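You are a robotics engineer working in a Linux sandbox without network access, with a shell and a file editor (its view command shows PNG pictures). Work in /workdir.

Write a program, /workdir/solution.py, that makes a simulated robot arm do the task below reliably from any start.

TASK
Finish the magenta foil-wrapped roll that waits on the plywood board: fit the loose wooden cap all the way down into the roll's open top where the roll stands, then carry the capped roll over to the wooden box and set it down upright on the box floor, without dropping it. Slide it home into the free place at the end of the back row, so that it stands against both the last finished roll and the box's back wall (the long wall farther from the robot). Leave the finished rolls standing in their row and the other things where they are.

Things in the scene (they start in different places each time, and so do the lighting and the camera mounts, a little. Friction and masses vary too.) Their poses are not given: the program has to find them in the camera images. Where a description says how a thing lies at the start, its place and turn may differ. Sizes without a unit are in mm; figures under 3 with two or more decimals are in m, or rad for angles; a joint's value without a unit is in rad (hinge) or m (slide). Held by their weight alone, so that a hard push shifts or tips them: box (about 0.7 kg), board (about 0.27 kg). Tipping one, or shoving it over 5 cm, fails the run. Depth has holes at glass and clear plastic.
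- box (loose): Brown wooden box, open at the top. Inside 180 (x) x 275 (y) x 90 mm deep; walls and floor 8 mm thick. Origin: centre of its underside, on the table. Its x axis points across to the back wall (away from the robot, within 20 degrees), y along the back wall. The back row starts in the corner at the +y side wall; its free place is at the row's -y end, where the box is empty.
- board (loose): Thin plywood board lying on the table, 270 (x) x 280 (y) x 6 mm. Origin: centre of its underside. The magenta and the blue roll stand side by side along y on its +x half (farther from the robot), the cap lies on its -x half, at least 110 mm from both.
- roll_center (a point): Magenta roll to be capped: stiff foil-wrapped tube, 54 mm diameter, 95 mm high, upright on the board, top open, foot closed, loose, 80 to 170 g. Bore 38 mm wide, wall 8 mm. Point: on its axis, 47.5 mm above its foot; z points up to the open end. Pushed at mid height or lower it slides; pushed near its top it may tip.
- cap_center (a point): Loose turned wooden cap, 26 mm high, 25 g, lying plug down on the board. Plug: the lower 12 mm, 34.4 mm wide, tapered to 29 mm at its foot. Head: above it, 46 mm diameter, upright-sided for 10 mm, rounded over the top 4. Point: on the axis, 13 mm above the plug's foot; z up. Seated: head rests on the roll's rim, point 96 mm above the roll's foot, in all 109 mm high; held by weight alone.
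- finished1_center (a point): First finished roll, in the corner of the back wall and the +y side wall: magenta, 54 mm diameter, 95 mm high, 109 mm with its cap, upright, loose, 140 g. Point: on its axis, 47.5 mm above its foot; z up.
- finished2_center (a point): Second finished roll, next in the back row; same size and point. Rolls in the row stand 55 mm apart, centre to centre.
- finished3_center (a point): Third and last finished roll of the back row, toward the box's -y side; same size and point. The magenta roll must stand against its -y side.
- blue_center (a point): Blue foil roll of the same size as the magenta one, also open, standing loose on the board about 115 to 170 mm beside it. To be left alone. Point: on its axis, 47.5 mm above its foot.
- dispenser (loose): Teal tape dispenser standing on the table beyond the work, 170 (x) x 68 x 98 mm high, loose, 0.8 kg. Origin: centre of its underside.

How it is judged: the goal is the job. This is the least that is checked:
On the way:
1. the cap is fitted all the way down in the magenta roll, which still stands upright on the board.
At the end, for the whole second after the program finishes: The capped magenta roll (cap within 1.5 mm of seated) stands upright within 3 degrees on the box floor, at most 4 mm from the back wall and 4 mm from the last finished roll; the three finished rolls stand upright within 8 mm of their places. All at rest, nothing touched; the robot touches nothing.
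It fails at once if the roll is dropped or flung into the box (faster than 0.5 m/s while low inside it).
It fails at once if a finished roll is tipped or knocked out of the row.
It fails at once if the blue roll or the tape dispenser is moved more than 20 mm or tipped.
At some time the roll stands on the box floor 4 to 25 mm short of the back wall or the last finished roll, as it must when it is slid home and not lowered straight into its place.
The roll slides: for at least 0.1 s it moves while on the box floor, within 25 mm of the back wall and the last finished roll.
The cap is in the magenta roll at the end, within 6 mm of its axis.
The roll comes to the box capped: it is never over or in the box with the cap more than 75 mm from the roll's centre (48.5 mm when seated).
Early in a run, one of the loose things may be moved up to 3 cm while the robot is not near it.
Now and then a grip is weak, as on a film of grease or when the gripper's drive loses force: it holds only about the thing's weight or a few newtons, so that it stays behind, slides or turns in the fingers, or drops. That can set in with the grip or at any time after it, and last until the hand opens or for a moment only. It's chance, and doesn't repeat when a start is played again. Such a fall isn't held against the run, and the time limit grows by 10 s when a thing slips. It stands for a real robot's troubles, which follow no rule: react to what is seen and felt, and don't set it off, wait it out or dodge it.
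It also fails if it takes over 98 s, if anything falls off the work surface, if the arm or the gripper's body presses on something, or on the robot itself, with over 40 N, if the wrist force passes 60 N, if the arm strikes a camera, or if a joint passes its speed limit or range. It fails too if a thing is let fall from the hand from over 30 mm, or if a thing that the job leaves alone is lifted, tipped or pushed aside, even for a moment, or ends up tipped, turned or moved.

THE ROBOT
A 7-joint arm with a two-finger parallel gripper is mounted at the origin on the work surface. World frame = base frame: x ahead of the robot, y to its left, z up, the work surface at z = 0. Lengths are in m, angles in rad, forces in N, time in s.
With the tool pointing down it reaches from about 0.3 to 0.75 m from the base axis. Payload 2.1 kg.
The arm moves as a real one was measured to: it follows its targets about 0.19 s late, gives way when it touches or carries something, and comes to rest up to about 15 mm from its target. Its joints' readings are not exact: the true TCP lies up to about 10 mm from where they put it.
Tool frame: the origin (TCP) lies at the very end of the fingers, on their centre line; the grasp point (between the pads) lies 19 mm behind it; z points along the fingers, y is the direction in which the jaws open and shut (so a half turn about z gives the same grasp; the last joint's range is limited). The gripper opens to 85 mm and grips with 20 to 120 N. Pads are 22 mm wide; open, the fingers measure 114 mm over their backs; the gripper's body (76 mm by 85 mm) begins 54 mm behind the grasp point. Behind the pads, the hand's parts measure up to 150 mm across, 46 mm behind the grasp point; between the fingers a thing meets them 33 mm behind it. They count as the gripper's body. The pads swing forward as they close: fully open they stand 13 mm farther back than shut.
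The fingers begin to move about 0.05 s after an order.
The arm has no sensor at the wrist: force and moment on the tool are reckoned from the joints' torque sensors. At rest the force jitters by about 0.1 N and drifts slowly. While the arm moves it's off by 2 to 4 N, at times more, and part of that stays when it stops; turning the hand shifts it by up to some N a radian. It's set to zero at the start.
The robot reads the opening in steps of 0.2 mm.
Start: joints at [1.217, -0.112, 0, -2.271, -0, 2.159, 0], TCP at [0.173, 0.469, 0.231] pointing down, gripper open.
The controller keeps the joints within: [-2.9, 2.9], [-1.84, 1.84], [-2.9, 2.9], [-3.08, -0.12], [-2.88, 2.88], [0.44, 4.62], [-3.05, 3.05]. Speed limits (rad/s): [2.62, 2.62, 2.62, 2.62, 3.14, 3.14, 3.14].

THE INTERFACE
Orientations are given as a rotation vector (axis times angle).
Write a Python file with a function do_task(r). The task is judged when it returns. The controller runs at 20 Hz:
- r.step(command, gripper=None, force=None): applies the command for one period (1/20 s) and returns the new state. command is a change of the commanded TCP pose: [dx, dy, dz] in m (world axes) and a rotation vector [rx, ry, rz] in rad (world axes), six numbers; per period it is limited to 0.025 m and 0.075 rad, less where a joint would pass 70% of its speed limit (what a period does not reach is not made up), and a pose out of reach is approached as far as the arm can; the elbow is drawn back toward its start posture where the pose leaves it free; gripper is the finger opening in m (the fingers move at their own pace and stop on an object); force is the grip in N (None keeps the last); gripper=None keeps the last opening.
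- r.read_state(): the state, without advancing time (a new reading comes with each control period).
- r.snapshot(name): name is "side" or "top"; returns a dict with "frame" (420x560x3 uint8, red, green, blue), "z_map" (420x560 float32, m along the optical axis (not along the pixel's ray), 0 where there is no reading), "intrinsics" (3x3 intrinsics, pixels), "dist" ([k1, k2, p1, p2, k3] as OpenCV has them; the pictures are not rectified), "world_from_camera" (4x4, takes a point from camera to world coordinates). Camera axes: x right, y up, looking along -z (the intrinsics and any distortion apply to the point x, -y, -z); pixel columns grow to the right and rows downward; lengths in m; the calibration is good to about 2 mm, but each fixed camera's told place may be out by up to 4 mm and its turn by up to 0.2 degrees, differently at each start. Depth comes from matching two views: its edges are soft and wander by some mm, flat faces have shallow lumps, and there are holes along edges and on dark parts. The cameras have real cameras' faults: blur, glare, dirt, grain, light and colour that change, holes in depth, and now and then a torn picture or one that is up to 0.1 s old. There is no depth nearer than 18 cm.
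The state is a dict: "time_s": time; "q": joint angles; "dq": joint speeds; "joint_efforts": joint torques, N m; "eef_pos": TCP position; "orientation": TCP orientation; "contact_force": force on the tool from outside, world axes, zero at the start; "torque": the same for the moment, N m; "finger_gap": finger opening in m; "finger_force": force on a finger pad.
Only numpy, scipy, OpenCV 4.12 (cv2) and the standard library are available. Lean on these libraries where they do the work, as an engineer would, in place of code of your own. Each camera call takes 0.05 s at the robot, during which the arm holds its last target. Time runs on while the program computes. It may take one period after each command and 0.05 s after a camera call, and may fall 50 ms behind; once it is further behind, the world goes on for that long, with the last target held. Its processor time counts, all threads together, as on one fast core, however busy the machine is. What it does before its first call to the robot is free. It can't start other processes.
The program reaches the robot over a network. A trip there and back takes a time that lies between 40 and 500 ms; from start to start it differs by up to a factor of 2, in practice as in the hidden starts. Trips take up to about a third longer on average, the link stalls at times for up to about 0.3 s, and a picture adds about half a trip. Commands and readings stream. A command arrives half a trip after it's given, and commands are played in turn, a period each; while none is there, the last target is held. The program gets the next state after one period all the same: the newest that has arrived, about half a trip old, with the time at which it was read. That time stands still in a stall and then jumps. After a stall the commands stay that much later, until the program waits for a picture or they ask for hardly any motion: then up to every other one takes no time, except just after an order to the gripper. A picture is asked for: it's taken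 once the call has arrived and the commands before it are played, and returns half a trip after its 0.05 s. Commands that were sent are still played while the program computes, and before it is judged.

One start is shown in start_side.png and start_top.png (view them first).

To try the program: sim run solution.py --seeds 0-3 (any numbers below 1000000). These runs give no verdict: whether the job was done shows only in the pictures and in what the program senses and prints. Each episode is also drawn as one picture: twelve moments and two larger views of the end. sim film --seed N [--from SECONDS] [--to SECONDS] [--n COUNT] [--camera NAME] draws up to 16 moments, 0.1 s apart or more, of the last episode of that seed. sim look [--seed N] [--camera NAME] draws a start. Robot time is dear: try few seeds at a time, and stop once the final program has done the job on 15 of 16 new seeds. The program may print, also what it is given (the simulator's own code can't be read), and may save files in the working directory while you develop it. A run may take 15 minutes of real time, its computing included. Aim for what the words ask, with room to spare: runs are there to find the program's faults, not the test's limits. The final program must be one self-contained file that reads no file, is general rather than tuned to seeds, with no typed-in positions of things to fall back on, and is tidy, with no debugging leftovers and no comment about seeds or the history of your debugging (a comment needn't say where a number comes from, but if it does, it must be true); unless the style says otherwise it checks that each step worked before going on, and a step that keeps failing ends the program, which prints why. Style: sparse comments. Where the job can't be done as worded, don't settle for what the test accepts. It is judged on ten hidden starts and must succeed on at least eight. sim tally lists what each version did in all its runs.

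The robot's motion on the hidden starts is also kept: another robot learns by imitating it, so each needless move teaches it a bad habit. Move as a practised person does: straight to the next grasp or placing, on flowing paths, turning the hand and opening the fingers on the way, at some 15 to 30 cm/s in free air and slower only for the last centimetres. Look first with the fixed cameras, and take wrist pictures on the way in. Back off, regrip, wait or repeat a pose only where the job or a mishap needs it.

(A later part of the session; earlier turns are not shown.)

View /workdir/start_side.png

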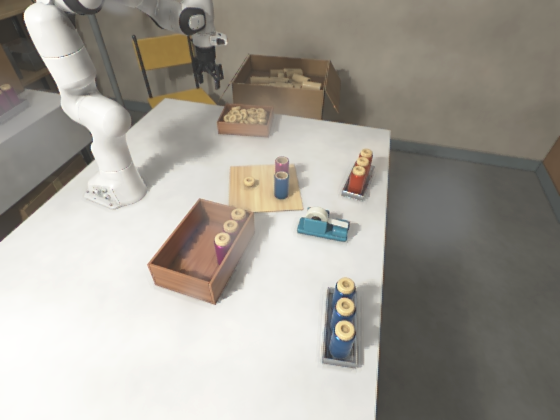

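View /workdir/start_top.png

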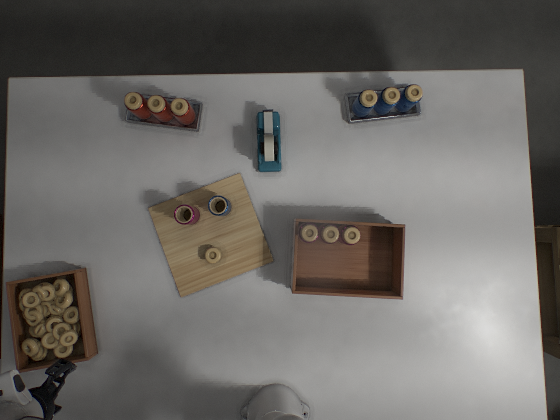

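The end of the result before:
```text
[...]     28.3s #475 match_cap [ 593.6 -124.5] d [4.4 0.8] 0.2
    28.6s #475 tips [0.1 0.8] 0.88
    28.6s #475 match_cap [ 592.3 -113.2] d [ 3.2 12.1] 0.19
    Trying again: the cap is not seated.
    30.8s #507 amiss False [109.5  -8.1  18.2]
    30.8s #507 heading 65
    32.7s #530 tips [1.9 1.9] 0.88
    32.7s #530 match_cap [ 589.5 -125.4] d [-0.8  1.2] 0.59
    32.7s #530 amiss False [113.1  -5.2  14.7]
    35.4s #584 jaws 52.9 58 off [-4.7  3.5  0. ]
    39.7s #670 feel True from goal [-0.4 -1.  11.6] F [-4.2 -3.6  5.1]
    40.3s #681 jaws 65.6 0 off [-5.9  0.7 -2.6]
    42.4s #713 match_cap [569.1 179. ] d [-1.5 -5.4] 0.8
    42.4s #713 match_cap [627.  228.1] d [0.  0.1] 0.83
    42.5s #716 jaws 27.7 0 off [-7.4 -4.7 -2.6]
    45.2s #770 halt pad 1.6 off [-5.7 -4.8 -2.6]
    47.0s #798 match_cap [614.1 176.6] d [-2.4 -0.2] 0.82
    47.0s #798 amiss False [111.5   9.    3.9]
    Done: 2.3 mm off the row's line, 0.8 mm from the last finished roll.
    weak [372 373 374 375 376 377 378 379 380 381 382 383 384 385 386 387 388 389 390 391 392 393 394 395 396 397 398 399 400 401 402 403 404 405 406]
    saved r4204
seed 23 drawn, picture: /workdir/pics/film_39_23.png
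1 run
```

```bash
cd /workdir; head -n 420 solution.py
```

```bash
cd /workdir; tail -n +421 solution.py; awk 'length>120{print FILENAME": "FNR": "length}' solution.py
```

```text
"""Cap the magenta roll, carry it into the box and slide it home at the end of the back row."""
from collections import Counter, deque

import cv2
import numpy as np
from scipy import interpolate, ndimage, optimize
from scipy.spatial import cKDTree
from scipy.spatial.transform import Rotation

DT = 0.05
BOARD_Z, FLOOR_Z = 0.006, 0.008
ROLL_R, ROLL_H, CAPPED_H, PITCH = 0.027, 0.095, 0.109, 0.055
CAP_R, CAP_H, PLUG_H = 0.023, 0.026, 0.012
BOX_HALF, WALL = np.array([0.090, 0.1375]), 0.008
PAD_HALF = 0.011
CAP_GRIP_Z, ROLL_GRIP_Z, PUSH_Z, SAFE_Z = 0.026, 0.080, 0.038, 0.16

# The hand leans back so that the top camera sees past it, and so that it pushes with its tips.
CAP_TILT, ROLL_TILT = np.radians(34), np.radians(17)
PUSH_TURN, PUSH_RUN = np.radians(10), 0.045
OPEN_GAP, RELEASE_GAP, FORK_GAP = 0.072, 0.066, 0.026
UP = np.array([0, 0, 1.0, 0, 0])
CELL = 0.003

# Modified DH table (a, d, sin alpha). Stiffness, friction and weights share one arbitrary scale.
LINKS = [(0, 0.333, 0), (0, 0, -1), (0, 0.316, 1), (0.0825, 0, 1), (-0.0825, 0.384, -1), (0, 0, 1), (0.088, 0, 1)]
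JOINT_STIFFNESS = np.array([40, 30, 50, 25, 35, 25, 10.0])
TOOL_STIFFNESS = np.repeat([170, 9.5], 3)
FRICTION = np.array([0.20, 0.56, 0.25, 0.58, 0.63, 0.52, 0.27])
HAND_WEIGHT, ROLL_WEIGHT = 1.0, 0.5
TRIM_LIMIT = np.repeat([0.04, 0.15], 3)
JOINT_RATES = np.array([1.2, 0.9, 1.2, 1.1, 1.4, 1.2, 1.9])
TOOL_LENGTH, EASY_REACH = 0.2804, 0.62


class Mishap(Exception):
    pass


class NotSeen(Mishap):
    pass


def unit(angle):
    return np.array([np.cos(angle), np.sin(angle)])


def axes(yaw):
    return np.array([unit(yaw), unit(yaw + np.pi / 2)])


def at(xy, z):
    return np.concatenate([xy[..., :2], np.broadcast_to(z, xy.shape[:-1])[..., None]], -1)


def raised(point, height):
    return point + [0, 0, height]


def grid(half, cell):
    n = int(round(half / cell))
    return np.moveaxis(np.mgrid[-n:n + 1, -n:n + 1], 0, -1) * cell


# A pose is [x, y, z, heading, tilt]: the fingers point down and, by the tilt, along the heading.

def hand_axes(pose):
    z = np.r_[unit(pose[3]) * np.sin(pose[4]), -np.cos(pose[4])]
    x = np.r_[unit(pose[3]) * np.cos(pose[4]), np.sin(pose[4])]
    return np.c_[x, np.r_[unit(pose[3] - np.pi / 2), 0], z]


def ahead(pose):
    return np.r_[unit(pose[3]), 0, 0, 0]


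def swing(gap):
    """How far the fingertips stand behind the TCP."""
    return 0.057 - np.sqrt(0.057 ** 2 - (gap / 2 - 0.0055) ** 2)


def grasp_pose(point, heading, tilt, width):
    pose = np.r_[point, heading, tilt]
    pose[:3] += hand_axes(pose)[:, 2] * (0.011 + swing(width))
    return pose


def hand_parts(gap):
    """Fingertips, outer links, inner links and palm as convex sets of points in the tool frame."""
    y, s = 500 * gap + 1, 1000 * swing(gap)
    outlines = [(11, [(y, s), (y + 6, s), (y + 12, s + 10), (y + 12, s + 45), (y, s + 38)]),
                (13.5, [(y + 5, s + 43), (y + 30, s + 43), (y + 30, s + 60), (y + 5, s + 52)]),
                (20.5, [(y + 4, s + 45), (y + 12, s + 45), (18, 105), (4, 100)]),
                (30, [(0, 91), (20, 91), (42, 110), (0, 110)])]
    return [np.array([(x, side * out, -back) for x in (-half, half) for out, back in outline]) / 1000
            for half, outline in outlines for side in (-1, 1)]


def jacobian(q):
    T, frames = np.eye(4), []
    for (a, d, sa), c, s in zip(LINKS, np.cos(q), np.sin(q)):
        ca = 1 - abs(sa)
        T = T @ [[c, -s, 0, a], [s * ca, c * ca, -sa, -sa * d], [s * sa, c * sa, ca, ca * d], [0, 0, 0, 1]]
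        frames.append(T[:3, 2:])
    z, origin = np.moveaxis(frames, -1, 0)
    return np.vstack([np.cross(z, origin[-1] + TOOL_LENGTH * z[-1] - origin).T, z.T])


def stretch(pose):
    """Distance from shoulder to wrist; near full stretch the hand dips as it moves."""
    z = hand_axes(pose)[:, 2]
    span = pose[:3] - TOOL_LENGTH * z - [0, 0, LINKS[0][1]]
    return np.hypot(span @ z, np.linalg.norm(np.cross(span, z)) - LINKS[6][0])


def twist(to, start):
    return np.r_[to[0] - start[0], Rotation.from_matrix(to[1] @ start[1].T).as_rotvec()]


def frame(pose):
    return pose[:3], hand_axes(pose)


class Arm:
    """Follows poses given in the top camera's world, making up for joint friction and sag."""

    def __init__(self, robot):
        self.robot = robot
        self.state = robot.read_state()
        self.sent = self.reading()
        position, R = self.sent
        self.target = np.r_[position, np.arctan2(R[1, 0], R[0, 0]), 0]
        self.expected = self.target.copy()
        self.in_transit = deque([self.target] * 6, 6)
        self.trim = np.zeros(6)
        self.unanswered = np.zeros(6)
        self.lead = np.zeros(7)
        self.inverse = np.linalg.pinv(jacobian(self.state["q"]))
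        self.weight = HAND_WEIGHT
        self.forces = deque([self.force] * 14, 14)
        self.error = np.zeros(6)
        self.velocity = np.zeros(3)
        self.offset = np.zeros(5)  # where the camera sees the hand, less where the joints put it

    def reading(self):
        return np.array(self.state["eef_pos"]), Rotation.from_rotvec(self.state["orientation"]).as_matrix()

    @property
    def pose(self):
        return self.target + self.offset

    @property
    def gap(self):
        return self.state["finger_gap"]

    @property
    def speed(self):
        return np.linalg.norm(self.velocity)

    @property
    def force(self):
        return np.array(self.state["contact_force"])

    def to_world(self, points):
        position, R = self.reading()
        return points @ R.T + position + self.offset[:3]

    def to_tool(self, point):
        position, R = self.reading()
        return (point - position - self.offset[:3]) @ R

    def look(self, camera="top"):
        shot = self.robot.snapshot(camera)
        self.state = self.robot.read_state()
        return View(shot)

    def tick(self, target, gap=None, grip=None, correct=True):
        J = jacobian(self.state["q"])
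        inverse = np.linalg.pinv(J, 0.01)
        velocity = J @ self.state["dq"]
        drift = self.state["dq"] - inverse @ velocity
        self.velocity = velocity[:3]
        stride = 0.6 * (self.in_transit[0] - self.expected)
        self.expected += stride
        self.in_transit.append(target)
        self.error = twist(frame(self.expected), self.reading())

        # The link's delay is uncertain, so error along the path counts only when nearly at rest.
        pace = max(self.speed, np.linalg.norm(stride * [1, 1, 1, 0.2, 0.2]) / DT)
        way = np.r_[stride[:3], 0, 0, 0] / (np.linalg.norm(stride[:3]) + 1e-9)
        error = self.error - way * (way @ self.error) * (1 - np.exp(-(pace / 0.04) ** 2))
        gain = np.repeat([0.085, 0.035], 3) * correct * np.exp(-(pace / 0.09) ** 2)
        nudge = gain * np.clip(error - self.unanswered, -0.02, 0.02)
        self.unanswered = 0.97 * self.unanswered + nudge
        self.trim = np.clip(self.trim + nudge, -TRIM_LIMIT, TRIM_LIMIT)

        # Lead each joint by its friction in the way it is to turn, the elbow's own drift included.
        J = jacobian(self.state["q"] + inverse @ twist(frame(target), self.reading()))
        self.inverse = np.linalg.pinv(J, 0.01)
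        turn = self.inverse @ (twist(frame(target), frame(self.target)) + 2.5 * nudge) + drift * DT
        self.lead = np.clip(self.lead + np.clip(turn / 0.0012, -0.45, 0.45), -1, 1)
        stiffness = np.diag(JOINT_STIFFNESS) + J.T * TOOL_STIFFNESS @ J
        extra = self.trim + J @ np.linalg.solve(stiffness, FRICTION * self.lead + J[2] * self.weight)

        wanted = target[:3] + extra[:3], Rotation.from_rotvec(extra[3:]).as_matrix() @ hand_axes(target)
        command = twist(wanted, self.sent)
        command /= max(1, np.linalg.norm(command[:3]) / 0.024, np.linalg.norm(command[3:]) / 0.072)
        self.sent = self.sent[0] + command[:3], Rotation.from_rotvec(command[3:]).as_matrix() @ self.sent[1]
        self.target = target
        self.state = self.robot.step(command, gripper=gap, force=grip)
        self.forces.append(self.force)

    def move(self, *legs, gap=None, until=None):
        """One blended path through (pose, speed) legs. True if `until` cut it short."""
        poses = np.array([self.target] + [pose - self.offset for pose, _ in legs])
        spans = [max(np.linalg.norm(d[:3]) / speed, np.linalg.norm(d[3:]) / 1.3, 1e-3)
                 for d, (_, speed) in zip(np.diff(poses, axis=0), legs)]
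        knots = np.r_[0, np.cumsum(spans)]
        times = np.arange(-2 * DT, knots[-1] + 4 * DT, DT)
        path = np.column_stack([np.interp(times, knots, column) for column in poses.T])
        window = np.hanning(9)
        path = ndimage.convolve1d(path, window / window.sum(), axis=0, mode="nearest")
        along = interpolate.interp1d(np.arange(len(path) + 1), np.vstack([self.target, path]), axis=0)
        done, load = 0.0, np.linalg.norm(self.force)
        while done < len(path):
            rates = self.inverse @ twist(frame(along(min(done + 1, len(path)))), frame(self.target)) / DT
            done = min(done + 1 / max(1, np.abs(rates / JOINT_RATES).max()), len(path))
            self.tick(along(done), gap)
            gap = None
            if until and until():
                return True
            if min(np.linalg.norm(self.forces[-i]) for i in (1, 2, 3)) > load + 12:
                self.halt()
                raise Mishap("the hand ran into something")
        return False

    def settle(self, tolerance, patience=1.5, until=None):
        for _ in range(int(patience / DT)):
            self.tick(self.target)
            if until and until():
                return True
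            if np.linalg.norm((self.target[:3] - self.reading()[0]) / tolerance) < 1 and self.speed < 0.014:
                break
        return False

    def halt(self):
        """Give up the rest of a move and stay where the hand is."""
        self.tick(np.r_[self.reading()[0], self.target[3:]], correct=False)
        self.in_transit.extend([self.target] * self.in_transit.maxlen)
        self.expected = self.target.copy()

    def lower(self, *legs, within, abort=None):
        """Move, but stop on being held up within some height of the end, or on `abort`. True if stopped."""
        floor = legs[-1][0][2]

        def touching():
            lift = np.array(self.forces)[:, 2]
            near = self.to_world(np.zeros(3))[2] - floor < within and self.pose[2] - floor < within
            near = near and np.linalg.norm((self.pose - legs[-1][0])[:2]) < 0.005
            return (near and lift[-1] - np.median(lift[:8]) > 3 and self.velocity[2] > -0.018) or (abort and abort())

        touched = self.move(*legs, until=touching) or self.settle([0.006, 0.006, 0.002], 0.8, touching)
        if touched:
            self.halt()
        return touched

    def jaws(self, gap, grip=None):
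        """Order an opening and wait until the fingers have reached it or stopped."""
        first = last = self.gap
        since = self.state["time_s"]
        self.tick(self.target, gap, grip, correct=False)
        for _ in range(40):
            self.tick(self.target, correct=False)
            if abs(self.gap - last) > 0.0005:
                last, since = self.gap, self.state["time_s"]
            if abs(self.gap - gap) < 0.003 or (last != first and self.state["time_s"] - since > 0.14):
                break


class View:
    """One snapshot, with heights measured from the table and colours relative to the table's."""

    def __init__(self, shot):
        self.K = shot["intrinsics"]
        self.R, self.eye = shot["world_from_camera"][:3, :3], shot["world_from_camera"][:3, 3]
        z = shot["z_map"]
        v, u = np.indices(z.shape, dtype=np.float32)
        lift = np.c_[self.R @ np.diag([1, -1, -1]) @ np.linalg.inv(self.K), self.eye]
        cloud = cv2.transform(cv2.merge([u * z, v * z, z]), lift)
        x, y, height = cv2.split(cloud)
        reach = cv2.magnitude(x, y)
        self.valid = (z > 0) & (reach > 0.2) & (reach < 0.9) & (x > 0.1) & (height > -0.03)
        low = (self.valid & (height < 0.02))[::5, ::5]
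        points, flat = cloud[::5, ::5][low], np.ones(low.sum(), bool)
        if len(points) < 100:
            raise NotSeen("the camera does not see the table")
        for tolerance in (0.008, 0.005, 0.004):
            plane = np.linalg.lstsq(at(points[flat], 1.0), points[flat, 2], rcond=None)[0].astype(np.float32)
            flat = np.abs(at(points, 1.0) @ plane - points[:, 2]) < tolerance
        self.xy = cloud[..., :2]
        self.h = np.where(self.valid, height - plane[0] * x - plane[1] * y - plane[2], np.nan)
        self.rgb = shot["frame"] / np.median(shot["frame"][::5, ::5][low][flat], 0).astype(np.float32)

    def pixels(self, points):
        c = ((points - self.eye) @ self.R * [1, -1, -1]) @ self.K.T
        return (c[..., :2] / c[..., 2:]).astype(np.float32)

    def colour(self, points):
        return np.maximum(cv2.remap(self.rgb, self.pixels(points), None, cv2.INTER_CUBIC, None, cv2.BORDER_REPLICATE), 0)

    def onto(self, points, z):
        """Where the points appear on the level plane at height z."""
        rays = points - self.eye
        return (self.eye + rays * (z - self.eye[2]) / rays[..., 2:])[..., :2]

    def between(self, low, high, fringe=3):
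        """Points in a band of heights, leaving out a fringe of pixels round the robot."""
        robot = cv2.dilate((self.h > 0.138).astype(np.uint8), np.ones((2 * fringe + 1,) * 2))
        chosen = (self.h > low) & (self.h < high) & (robot == 0)
        return at(self.xy[chosen], self.h[chosen])

    def height_map(self):
        origin, shape = np.array([0.1, -0.75]), (int(0.8 / CELL), int(1.5 / CELL))
        ij = np.clip(np.rint((self.xy[self.valid] - origin) / CELL).astype(int), 0, np.subtract(shape, 1))
        h = self.h[self.valid]
        order = np.argsort(h)
        H = np.full(shape, -1, np.float32)
        H[ij[order, 0], ij[order, 1]] = h[order]
        return np.where(H > -1, H, cv2.dilate(H, np.ones((3, 3)))), origin + np.moveaxis(np.indices(shape), 0, -1) * CELL


def best_match(score, xy):
    """Place and value of the peak of a score map in 1 mm cells centred on xy."""
    score = np.nan_to_num(score, posinf=0, neginf=0)
    inner = score[1:-1, 1:-1]
    i, j = np.add(np.unravel_index(inner.argmax(), inner.shape), 1)
    fine = [0.5 * (a - c) / min(a - 2 * b + c, -1e-6) for a, b, c in (score[i - 1:i + 2, j], score[i, j - 1:j + 2])]
    return xy + (np.array([i, j]) + np.clip(fine, -1, 1) - len(score) // 2) * 0.001, float(score[i, j])


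def correlate(image, template):
    return cv2.matchTemplate(image.astype(np.float32), template.astype(np.float32), cv2.TM_CCORR)


def match_rim(top, foot, search):
    """Axis of an open roll near the given foot, from the pale ring round its bore, and the fit."""
    radius = np.linalg.norm(grid(0.026, 0.001), axis=-1)
    template = np.interp(radius, [0.0175, 0.020, 0.022, 0.0245], [0, 1, 1, 0]).astype(np.float32)
    mask = ((radius >= 0.014) & (radius <= 0.026)).astype(np.float32)
    patch = np.log(top.colour(at(foot[:2] + grid(0.026 + search, 0.001), foot[2] + ROLL_H))[..., 1] + 0.15)
    return best_match(cv2.matchTemplate(patch, template, cv2.TM_CCOEFF_NORMED, mask=mask), foot[:2])


def match_cap(top, crown, search):
    """Axis of a cap near the given crown point, from the edges of its dimple and outline, and the fit."""
    cells = grid(0.026, 0.001) @ [1, 1j]
    weight = 2.5 * np.exp(-((abs(cells) - 0.0107) / 0.002) ** 2) + np.exp(-((abs(cells) - 0.021) / 0.002) ** 2)

    # Doubled angles make an edge count whether the cap is paler or darker than its ground.
    kernel = weight / weight.sum() * np.exp(2j * np.angle(cells))
    patch = np.log(top.colour(at(crown[:2] + grid(0.026 + search, 0.001), crown[2] - 0.0015)).mean(-1) + 0.15)
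    slope = np.dstack(np.gradient(cv2.GaussianBlur(patch, (0, 0), 1))) @ [1, 1j]
    edges = slope ** 2 / (abs(slope) ** 2 + 0.015 ** 2)
    return best_match(correlate(edges.real, kernel.real) + correlate(edges.imag, kernel.imag), crown[:2])


def match_hand(top, arm):
    """How far the dark fingers are seen from where they are thought to be, and the fit."""
    tcp = arm.to_world(np.zeros(3))
    shape = np.zeros((483, 483), np.uint8)
    for part in hand_parts(arm.gap):
        corners = (top.onto(arm.to_world(part), tcp[2]) - tcp[:2])[:, ::-1] * 3000 + 241
        cv2.fillConvexPoly(shape, cv2.convexHull(np.rint(corners).astype(np.int32)), 255)
    shape = cv2.resize(shape, (161, 161), interpolation=cv2.INTER_AREA)
    template = cv2.GaussianBlur(0.5 - shape / 255, (0, 0), 1.3)
    mask = cv2.morphologyEx(shape, cv2.MORPH_GRADIENT, cv2.getStructuringElement(cv2.MORPH_ELLIPSE, (15, 15))) > 127
    mask &= grid(0.08, 0.001) @ unit(arm.pose[3]) > -0.045

    plane = at(tcp[:2] + grid(0.1, 0.001), tcp[2])
    patch = np.log(np.minimum(top.colour(plane)[..., 0], 0.8) + 0.15)
    wrist = cv2.dilate((top.h > tcp[2] + 0.17).astype(np.uint8), np.ones((7, 7)))
    seen = 1 - cv2.remap(wrist, top.pixels(plane), None, cv2.INTER_NEAREST)
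    count = np.maximum(correlate(seen, mask), 1)
    p, pp, t, tt, pt = (correlate(seen * patch ** a, mask * template ** b) / count
                        for a, b in ((1, 0), (2, 0), (0, 1), (0, 2), (1, 1)))
    score = (pt - p * t) / np.sqrt(np.maximum((pp - p * p) * (tt - t * t), 1e-5))
    return best_match(score * (count > 0.15 * mask.sum()), np.zeros(2))


def ring_mean(image, inner, outer):
    radius = np.linalg.norm(grid(outer, CELL), axis=-1)
    kernel = ((radius >= inner) & (radius <= outer)).astype(np.float32)
    return cv2.filter2D(image.astype(np.float32), -1, kernel / kernel.sum())


def hole_allowance(H):
    """Score for an isolated hole in the depth, which may hide a thing."""
    return 0.7 * np.maximum(ring_mean(H < -0.5, 0, 0.022) - ring_mean(H < -0.5, 0.033, 0.042), 0)


def peaks(score, XY, least):
    found = []
    while len(found) < 24 and score.max() > least:
        i, j = np.unravel_index(score.argmax(), score.shape)
        found.append(XY[i, j])
        cv2.circle(score, (int(j), int(i)), 12, -1, -1)
    return found


def magenta_share(view, xy):
    """Share of a standing roll's visible wall that is magenta, less the share that is blue."""
    toward = np.arctan2(*(view.eye[:2] - xy)[::-1])
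    arc = xy + 0.95 * ROLL_R * unit(toward + np.linspace(-1, 1, 9)).T
    r, g, b = cv2.split(view.colour(np.stack([at(arc, z) for z in np.linspace(0.05, 0.095, 8)])))
    return np.mean((r > 1.3 * g) & (b > 0.88 * g)) - np.mean(b > 1.05 * r)


def standing_on(top, xy):
    """The point under a thing: on the board if wood colour surrounds it, else on the table."""
    around = at(xy + 0.036 * unit(np.linspace(0, 2 * np.pi, 24)).T[None], 0.0)
```

```text
    r, _, b = cv2.split(top.colour(around))
    return at(xy, BOARD_Z if np.mean(r > 1.15 * b) > 0.4 else 0.0)


def find_roll(top, side, box, clutter):
    """The foot of the standing magenta roll to be finished, and whether it has its cap.

    A capped roll counts only where nothing tall stood at first (`clutter`; None at the first look).
    """
    H, XY = top.height_map()
    tall = (H > 0.055) & (H < 0.135)
    spots = peaks(ring_mean(tall, 0.016, 0.026) - 0.6 * ring_mean(tall, 0.036, 0.045) + hole_allowance(H), XY, 0.45)
    found = []
    for spot in spots:
        if np.linalg.norm(box.row - spot, axis=1).min() < 0.035:
            continue
        foot = at(spot, FLOOR_Z if box.holds(spot) else BOARD_Z)
        height = crown_plane(top, spot)[0]
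        (cap, cap_fit), (rim, rim_fit) = match_cap(top, raised(foot, CAPPED_H), 0.014), match_rim(top, foot, 0.014)
        capped = cap_fit > rim_fit if np.isnan(height) else height > foot[2] + ROLL_H
        xy, fit = (cap, cap_fit) if capped else (rim, rim_fit)
        if capped and (clutter is None or np.sum(np.linalg.norm(clutter - xy, axis=1) < 0.018) > 25):
            continue
        if fit > (0.3 if capped else 0.4) and np.linalg.norm(xy) < 0.82:
            share = magenta_share(top, xy) + magenta_share(side, xy) + box.holds(xy)
            found.append((share, at(xy, foot[2]), capped))
    share, foot, capped = max(found, key=lambda f: f[0], default=(0, None, None))
    if share < 0.25:
        raise NotSeen("the magenta roll is not seen standing")
    return foot, capped


def find_cap(top):
    """The foot of the loose cap, which lies plug down on the board or the table."""
    H, XY = top.height_map()
    score = ring_mean((H > 0.017) & (H < 0.05), 0, 0.018) - ring_mean((H > 0.017) & (H < 0.125), 0.030, 0.042)
    score += hole_allowance(H)
    fits = [match_cap(top, raised(standing_on(top, spot), CAP_H), 0.012) for spot in peaks(score, XY, 0.45)]
    xy, fit = max(fits, key=lambda f: f[1], default=(None, 0))
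    if fit < 0.35:
        raise NotSeen("the loose cap is not seen lying plug down")
    return standing_on(top, xy)


def crown_plane(top, xy):
    """Height and slope of what closes a roll's top: height 0 if it is open, nan if it is hidden."""
    points = top.between(-0.02, 0.138)
    points = points[np.linalg.norm(top.onto(points, 0.11) - xy, axis=1) < 0.016]
    if len(points) < 70:
        return np.nan, np.zeros(2)
    if np.percentile(points[:, 2], 25) < 0.09:
        return 0.0, np.zeros(2)
    points = points[points[:, 2] > 0.09]
    plane = np.linalg.lstsq(at(points[:, :2] - xy, 1.0), points[:, 2], rcond=None)[0]
    return plane[2], plane[:2]


def cap_is_amiss(top, foot):
    height, slope = crown_plane(top, foot[:2])
    return abs(height - foot[2] - CAPPED_H + 0.005) > 0.009 or np.linalg.norm(slope) > 0.5


class Box:
    """The box's pose, the finished rolls and the free place beside them."""

    def __init__(self, top):
        def off_rim(points, yaw):
            return (np.abs(points @ axes(yaw).T) - BOX_HALF - WALL / 2).max(-1)

        H, XY = top.height_map()
        tall = cv2.dilate(((H > 0.06) & (H < 0.125)).astype(np.float32), np.ones((2, 2)))[::2, ::2]
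        best, guess = 0.4, None
        for yaw in np.radians(np.arange(-28, 29, 4)):
            off = off_rim(grid(0.19, 2 * CELL), yaw)
            rim, hollow = np.abs(off) < 0.006, off < -0.02
            kernel = (rim / rim.sum() - 0.5 * hollow / hollow.sum()).astype(np.float32)
            score = cv2.filter2D(tall, -1, kernel, borderType=cv2.BORDER_CONSTANT)
            if score.max() > best:
                best, guess = score.max(), np.r_[XY[::2, ::2].reshape(-1, 2)[score.argmax()], yaw]
        if guess is None:
            raise NotSeen("the box is not seen")
        points = top.between(0.07, 0.102)[:, :2]
        points = points[np.abs(off_rim(points - guess[:2], guess[2])) < 0.015]
        pose = optimize.least_squares(lambda p: off_rim(points - p[:2], p[2]), guess, loss="soft_l1", f_scale=0.003).x
        self.centre, self.yaw, self.axes = pose[:2], pose[2], axes(pose[2])

        self.row = self.centre + (BOX_HALF - ROLL_R - np.outer(range(3), [0, PITCH])) @ self.axes
        fits = [match_cap(top, at(place, FLOOR_Z + CAPPED_H), 0.012) for place in self.row]
        if fits[2][1] < 0.45:
            raise NotSeen("the last finished roll is not seen")
        self.last = fits[2][0]
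        if fits[0][1] > 0.6:
            along = fits[0][0] - self.last
            self.yaw = (self.yaw + np.arctan2(-along[0], along[1])) / 2
            self.axes = axes(self.yaw)

    @property
    def home(self):
        return self.last - 2 * ROLL_R * self.axes[1]

    def holds(self, xy):
        return np.all(np.abs(self.axes @ (xy - self.centre)) < BOX_HALF)


def choose_heading(points, point, tilt, width, liked, margin=0.018):
    """The heading nearest the liked one that is within easy reach and keeps the hand clear of the neighbours."""
    distance = np.linalg.norm(points[:, :2] - point[:2], axis=1)
    points = points[(distance > 0.045) & (distance < 0.2)][::2]
    if not len(points):
        return liked
    neighbours = cKDTree(np.vstack([at(points, z) for z in np.arange(0.02, 0.105, 0.008)]))
    body = [(0.038 * np.cos(a), 0.043 * np.sin(a), -back) for a in np.arange(16) * np.pi / 8 for back in (0.073, 0.09, 0.11)]
    links = [(x, y, -back) for x in (-0.014, 0.014) for y in (-0.067, 0.067) for back in (0.08, 0.1)]
    parts = hand_parts(OPEN_GAP) + [np.array(body)]
    hand = np.vstack([links, *parts, *((part + np.roll(part, 1, 0)) / 2 for part in parts)])

    def rate(heading):
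        pose = grasp_pose(point, heading, tilt, width)
        clearance = neighbours.query(hand @ hand_axes(pose).T + pose[:3], distance_upper_bound=margin)[0].min()
        hover = np.r_[pose[:4], CAP_TILT] + 0.06 * UP - 0.04 * ahead(pose)
        cost = abs(heading - liked) + 150 * max(0, margin - clearance) + 40 * max(0, stretch(hover) - EASY_REACH)
        return clearance < 0.005, cost, heading

    blocked, _, heading = min(rate(h) for h in liked + np.radians(np.arange(-180, 181, 10)) if abs(h) < 2.05)
    if blocked:
        raise Mishap("there is no room for the hand")
    return heading


class Job:
    def __init__(self, robot):
        self.arm = Arm(robot)
        self.top = self.box = self.clutter = None
        self.roll = self.cap = None  # feet, in the world
        self.capped = False
        self.held = None  # foot of the thing in the hand, in the tool frame
        self.cap_tilt = CAP_TILT  # the hand's tilt at which the held cap is level
        self.felt_wall = False

    def see(self, interpret):
        """Interpret a new top picture, and another if that one is no good."""
        for pictures_left in (1, 0):
            try:
                self.top = self.arm.look()
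                return interpret(self.top)
            except Mishap:
                if not pictures_left:
                    raise

    def survey(self, top):
        side = self.arm.look("side")
        self.refresh_box(top)
        self.roll, self.capped = find_roll(top, side, self.box, self.clutter)
        if self.clutter is None:
            points = top.between(0.045, 0.125, fringe=10)[:, :2]
            self.clutter = points[np.linalg.norm(points - self.roll[:2], axis=1) > 0.045]
        if not self.capped and self.held is None:
            self.cap = find_cap(top)

    def refresh_box(self, top):
        try:
            self.box = Box(top)
        except Mishap:
            if self.box is None:
                raise

    def obstacles(self):
        """Where tall things stand: as seen now, and as seen at first, before the arm hid any."""
        roll = self.roll[:2] + ROLL_R * unit(np.linspace(0, 2 * np.pi, 48)).T
        return np.vstack([self.clutter, self.top.between(0.045, 0.11, fringe=14)[:, :2], roll])

    def inward(self):
        """A heading across the table toward the box's side, where the wrist hides least from the top camera."""
        return np.copysign(np.radians(65), self.box.centre[1] - self.roll[1])

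    def grips(self, radius):
        return -0.005 < self.arm.gap - 2 * radius < 0.002

    def holding_at(self, foot, heading, tilt):
        pose = np.r_[foot, heading, tilt]
        pose[:3] -= hand_axes(pose) @ self.held
        return pose

    def close_on(self, foot, radius, grip_z, force, name):
        arm = self.arm
        arm.jaws(0.03, force)
        if not self.grips(radius):
            raise Mishap(f"the fingers missed the {name}")
        self.held = arm.to_tool(foot) - [0, arm.to_tool(raised(foot, grip_z))[1], 0]

    def let_go(self, gap):
        self.held, self.arm.weight = None, HAND_WEIGHT
        self.arm.jaws(gap)

    def route(self, goal, height):
        """Legs that rise, swing round the base at a safe height and come down on the goal."""
        arm = self.arm
        # The joints' error turns with the base.
        arm.offset[:2] = arm.offset[:2] @ axes(np.arctan2(*goal[1::-1]) - np.arctan2(*arm.pose[1::-1]))
        start, over = arm.pose, goal.copy()
        over[2], start[2] = max(height, goal[2]), max(height, start[2])
        middle = (start + over) / 2
        middle[:2] *= (np.linalg.norm(start[:2]) + np.linalg.norm(over[:2])) / 2 / np.linalg.norm(middle[:2])
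        bend = 2 * middle - (start + over) / 2
        arc = [((1 - t) ** 2 * start + 2 * t * (1 - t) * bend + t ** 2 * over, 0.28) for t in np.linspace(0.1, 0.93, 8)]
        return [(start, 0.18), *arc, (over, 0.18), (goal, 0.15)]

    def travel(self, goal, gap):
        self.arm.move(*self.route(goal, SAFE_Z), gap=gap)
        self.arm.settle(0.012)

    def find_hand(self, top):
        shift, fit = match_hand(top, self.arm)
        seen = fit > 0.5 and (np.linalg.norm(shift) < 0.01 or fit > 0.78 or not self.arm.offset.any())
        if seen:
            self.arm.offset[:2] += shift
        return seen

    def pick_cap(self, liked_heading, lean=0.0):
        arm, tilt = self.arm, CAP_TILT + 0.65 * lean

        def plan(liked, margin):
            point = raised(self.cap, CAP_GRIP_Z)
            heading = choose_heading(self.obstacles(), point, tilt, 2 * CAP_R, liked, margin)
            return grasp_pose(point, heading, tilt, 2 * CAP_R)

        def aim(top):
            xy, fit = match_cap(top, raised(self.cap, CAP_H), 0.04)
            if fit < 0.3:
                raise NotSeen("the cap is not seen under the hand")
            self.cap[:2] = xy
            self.find_hand(top)

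        grasp = plan(liked_heading, 0.018)
        self.travel(grasp + 0.115 * UP - 0.035 * ahead(grasp), OPEN_GAP)
        self.see(aim)
        grasp = plan(grasp[3], 0.009)
        arm.move((grasp + 0.05 * UP - 0.004 * ahead(grasp), 0.16), (grasp + 0.018 * UP, 0.12), (grasp, 0.04))
        arm.settle([0.003, 0.003, 0.002], 1.0)
        self.close_on(self.cap, CAP_R, CAP_GRIP_Z, 40, "cap")
        self.cap_tilt = tilt - lean
        self.held += (PLUG_H + 0.005) * (hand_axes(grasp)[2] - hand_axes(np.r_[grasp[:4], self.cap_tilt])[2])

    def fit_cap(self):
        arm = self.arm
        heading = choose_heading(self.obstacles(), raised(self.roll, ROLL_GRIP_Z), ROLL_TILT, 2 * ROLL_R, self.inward())

        def plug_at(height):
            return self.holding_at(raised(self.roll, ROLL_H + height), heading, self.cap_tilt)

        def plug_height():
            return arm.to_world(self.held)[2] - self.roll[2] - ROLL_H

        def lost():
            return not self.grips(CAP_R)

        def aim(top):
            hand_seen = self.find_hand(top)
            crown = raised(arm.to_world(self.held), CAP_H)
            cap, cap_fit = match_cap(top, crown, 0.012 if hand_seen else 0.02)
            rim, rim_fit = match_rim(top, self.roll, 0.04)
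            if rim_fit < (0.25 if np.linalg.norm(rim - self.roll[:2]) < 0.003 else 0.4):
                raise NotSeen("the roll's open top is not seen")
            if cap_fit > 0.3:
                if hand_seen and np.linalg.norm(cap - crown[:2]) < 0.006:
                    cap = (cap + crown[:2]) / 2
                self.held = arm.to_tool(at(cap, crown[2] - CAP_H))
            elif not hand_seen:
                raise NotSeen("the cap is not seen in the hand")
            self.roll[:2] = rim

        hover = plug_at(0.028)
        hover -= 0.043 * ahead(hover)
        lifted = arm.pose
        lifted[2] = max(lifted[2], hover[2] + 0.008)
        if arm.move((lifted, 0.18), (hover, 0.2), until=lost) or arm.settle(0.012, until=lost):
            raise Mishap("the cap slipped from the fingers")
        self.see(aim)
        approach = [(plug_at(0.015) - 0.004 * ahead(hover), 0.1)]
        for nudge in np.outer([0, 0.004, -0.004], ahead(hover)):
            arm.move(*approach, (plug_at(0.007) + nudge, 0.03))
            arm.settle([0.0016, 0.0016, 0.005])
            if lost():
                raise Mishap("the cap slipped from the fingers")
            touched = arm.lower((plug_at(-PLUG_H - 0.001) + nudge, 0.025), within=0.02)
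            short = plug_height() + PLUG_H
            if short < PLUG_H - 0.0027:
                break
            approach = [(arm.pose + 0.004 * UP, 0.03)]
        else:
            raise Mishap("the plug stands on the rim")
        if short > (0.002 if touched else 0.003):
            # The fingertips have met the rim, which gives their true height.
            lowest = min(arm.to_world(part)[:, 2].min() for part in hand_parts(arm.gap))
            arm.offset[2] += np.clip(self.roll[2] + ROLL_H - lowest, -0.006, 0.006)
        self.let_go(OPEN_GAP)

    def check_cap(self, top):
        self.find_hand(top)
        self.refresh_box(top)
        xy, fit = match_cap(top, raised(self.roll, CAPPED_H), 0.015)
        if fit < 0.22 or cap_is_amiss(top, at(xy, self.roll[2])):
            raise Mishap("the cap is not seated")
        if fit > 0.4 and np.linalg.norm(xy - self.roll[:2]) > 0.004:
            self.roll[:2] = xy

    def regrasp_cap(self):
        """Take hold of a cap that lies askew on the roll, so that tilting the hand will level it."""
        slope = crown_plane(self.top, self.roll[:2])[1]
        middle = self.inward() / 3
        heading = middle + (np.arctan2(*slope[::-1]) - middle + np.pi / 2) % np.pi - np.pi / 2
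        self.cap = raised(self.roll, ROLL_H - 0.007)
        self.pick_cap(heading, np.clip(np.arctan(slope @ unit(heading)), -0.5, 0.5))

    def reach_roll(self):
        point = raised(self.roll, ROLL_GRIP_Z)
        heading = choose_heading(self.obstacles(), point, ROLL_TILT, 2 * ROLL_R, self.inward())
        above = grasp_pose(raised(point, 0.06), heading, CAP_TILT, 2 * ROLL_R)
        self.travel(above - 0.03 * ahead(above), OPEN_GAP)

    def pick_roll(self):
        arm = self.arm
        grasp = grasp_pose(raised(self.roll, ROLL_GRIP_Z), arm.pose[3], ROLL_TILT, 2 * ROLL_R)
        arm.move((grasp + 0.008 * UP, 0.05), (grasp, 0.03))
        arm.settle([0.002, 0.002, 0.004], 1.2)
        self.close_on(self.roll, ROLL_R, ROLL_GRIP_Z, 55, "roll")
        if arm.state["finger_force"] < 8:
            print("The grip feels too weak to lift the roll: gripping again.")
            self.let_go(OPEN_GAP)
            self.close_on(self.roll, ROLL_R, ROLL_GRIP_Z, 55, "roll")
        arm.weight = HAND_WEIGHT + ROLL_WEIGHT

    def set_down(self):
        arm, heading = self.arm, self.box.yaw + PUSH_TURN
        down = self.holding_at(at(self.box.home - PUSH_RUN * self.box.axes[0], FLOOR_Z), heading, ROLL_TILT)

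        def lost():
            return not self.grips(ROLL_R)

        landing = (down - 0.009 * UP, 0.035)
        arm.lower(*self.route(down + 0.025 * UP, down[2] + 0.148), landing, within=0.036, abort=lost)
        if not lost() and arm.to_world(self.held)[2] > FLOOR_Z + 0.01:
            # Stopped early: make sure that the roll, sunk in the grip, really stands.
            arm.settle(0.002, 0.5)
            arm.lower(landing, within=0.036, abort=lost)
        if lost():
            raise Mishap("the roll slipped from the fingers")
        foot = arm.to_world(self.held)
        if foot[2] > FLOOR_Z + 0.036:
            raise Mishap("the roll was stopped above the box floor")
        if abs(foot[2] - FLOOR_Z) < 0.01:
            arm.offset[2] += FLOOR_Z - foot[2]
        self.roll = at(foot, FLOOR_Z)
        self.let_go(RELEASE_GAP)

    def get_behind_roll(self):
        arm = self.arm

        def aim(top):
            xy, fit = match_cap(top, raised(self.roll, CAPPED_H), 0.02)
            if fit < 0.25:
                raise NotSeen("the roll is not seen where it was set down")
            arm.offset[:2] += xy - self.roll[:2]
            self.roll[:2] = xy
            last, fit = match_cap(top, at(self.box.last, FLOOR_Z + CAPPED_H), 0.02)
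            if fit > 0.55 and np.linalg.norm(last - self.box.last) > 0.003:
                self.box.last = last

        behind = self.pushing(self.roll, -0.016)
        behind[2] = arm.pose[2] + 0.003
        arm.move((behind, 0.1))
        arm.settle(0.008)
        arm.tick(arm.target, FORK_GAP)
        self.see(aim)

    def pushing(self, point, advance):
        """The pose in which the half-closed fingertips cradle a roll that stands `advance` beyond the point."""
        pose = np.r_[point[:2], FLOOR_Z + PUSH_Z, self.box.yaw + PUSH_TURN, ROLL_TILT]
        pose[:3] -= PAD_HALF * hand_axes(pose)[:, 0]
        return pose + (advance - np.sqrt(ROLL_R ** 2 - FORK_GAP ** 2 / 4)) * ahead(pose)

    def slide_home(self):
        arm = self.arm
        if arm.gap > FORK_GAP + 0.025:
            arm.jaws(FORK_GAP)
        start = self.pushing(self.roll, -0.013)
        end = self.pushing(self.box.home + 0.0033 * self.box.axes[1], 0.004)
        way = ahead(end)

        def pad_force():
            return arm.state["finger_force"]

        def touching():
            return pad_force() > 0.07

        if not (arm.move((start, 0.08), (end, 0.045), until=touching) or arm.settle(0.001, 0.8, touching)):
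            if not arm.move((end + 0.012 * way, 0.015), until=touching):
                raise Mishap("the fingers did not meet the roll")

        # The first touch tells how far there is to go; the back wall shows as a jump in pad force.
        surprise = (self.pushing(self.roll, 0.001)[:3] - arm.to_world(np.zeros(3))) @ way[:3]
        arm.offset += way * np.clip(surprise, -0.012, 0.012)
        sliding = [min(pad_force(), 0.4)]

        def blocked():
            sliding.append(min(pad_force(), 0.5))
            near = (end[:3] - arm.to_world(np.zeros(3))) @ way[:3] < 0.008
            return near and pad_force() > np.median(sliding) + 0.65

        while not blocked() and (rest := np.linalg.norm(end - arm.pose)) > 1e-6:
            arm.tick(arm.target + (end - arm.pose) * min(1, np.clip(2 * rest, 0.012, 0.045) * DT / rest))
        self.felt_wall = blocked() or arm.settle([0.0015, 0.0015, 0.005], 0.8, blocked)
        if self.felt_wall:
            arm.halt()
        free = arm.pose - 0.02 * way + 0.008 * UP
        arm.move((free, 0.1), (free - 0.02 * way + 0.085 * UP, 0.22), (free - 0.07 * way + 0.13 * UP, 0.25))
        arm.settle(0.02, 0.2)

    def check_home(self, top):
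        self.refresh_box(top)
        box = self.box
        xy, fit = match_cap(top, at(box.home, FLOOR_Z + CAPPED_H), 0.02)
        if fit < 0.3 or cap_is_amiss(top, at(xy, FLOOR_Z)):
            raise NotSeen("the capped roll is not seen in the row")
        to_wall, to_row = box.axes[0] @ (box.last - xy), np.linalg.norm(box.last - xy) - 2 * ROLL_R
        if to_wall > (0.003 if self.felt_wall else 0.0015) or to_row > 0.0023:
            raise Mishap("the roll stands short of its place")
        print(f"Done: {to_wall * 1000:.1f} mm off the row's line, {to_row * 1000:.1f} mm from the last finished roll.")

    def run(self):
        """Look at how far the job has got and do the rest."""
        if self.held is None or not self.grips(ROLL_R):
            self.see(self.survey)
            if self.box.holds(self.roll[:2]):
                if not self.capped:
                    raise Mishap("the roll stands in the box without its cap")
                self.travel(self.pushing(self.roll, -0.018) + 0.04 * UP, FORK_GAP)
            else:
                if self.capped and cap_is_amiss(self.top, self.roll):
                    self.regrasp_cap()
                elif not self.capped and self.held is None:
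                    self.pick_cap(self.inward())
                if self.held is None:
                    self.reach_roll()
                else:
                    self.fit_cap()
                self.see(self.check_cap)
                self.pick_roll()
        if self.held is not None:
            self.set_down()
            self.get_behind_roll()
        self.slide_home()
        self.see(self.check_home)

    def withdraw(self, view_blocked):
        """Get the hand up and out of the cameras' way, keeping hold of anything still gripped."""
        arm = self.arm
        arm.settle(0.012, 0.6)
        if arm.weight > HAND_WEIGHT and self.grips(CAP_R):
            # The roll slid out from under its cap.
            arm.weight = HAND_WEIGHT
            self.held = arm.to_tool(raised(arm.to_world(np.array([0, 0, -0.012])), -CAP_GRIP_Z))
            self.cap_tilt = ROLL_TILT
        elif self.held is None or not (self.grips(CAP_R) or self.grips(ROLL_R)):
            if FORK_GAP + 0.002 < arm.gap < RELEASE_GAP - 0.003 or self.held is not None:
                self.let_go(RELEASE_GAP)
        up = arm.pose
        just_pushed = arm.gap < FORK_GAP + 0.002 and up[2] > SAFE_Z
        if view_blocked or not just_pushed:
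            up[2] = max(up[2], SAFE_Z + 0.06 * (arm.weight > HAND_WEIGHT))
            away = up - (0.09 if view_blocked or up[4] < CAP_TILT - 0.1 else 0.035) * ahead(up)
            away[:2] *= np.clip(np.linalg.norm(away[:2]), 0.35, 0.66) / np.linalg.norm(away[:2])
            arm.move((up, 0.15), (away, 0.2))
            arm.settle(0.012, 0.6)


def do_task(r):
    job, mishaps = Job(r), Counter()
    while True:
        try:
            return job.run()
        except Mishap as mishap:
            mishaps[str(mishap)] += 1
            if mishaps[str(mishap)] == 3 or job.arm.state["time_s"] > 90:
                print(f"Giving up: {mishap}.")
                return
            print(f"Trying again: {mishap}.")
            view_blocked = isinstance(mishap, NotSeen)
        try:
            job.withdraw(view_blocked)
        except Mishap as mishap:
            print(f"Giving up: {mishap} while withdrawing.")
            return
solution.py: 309: 121
solution.py: 329: 121
solution.py: 532: 125
```

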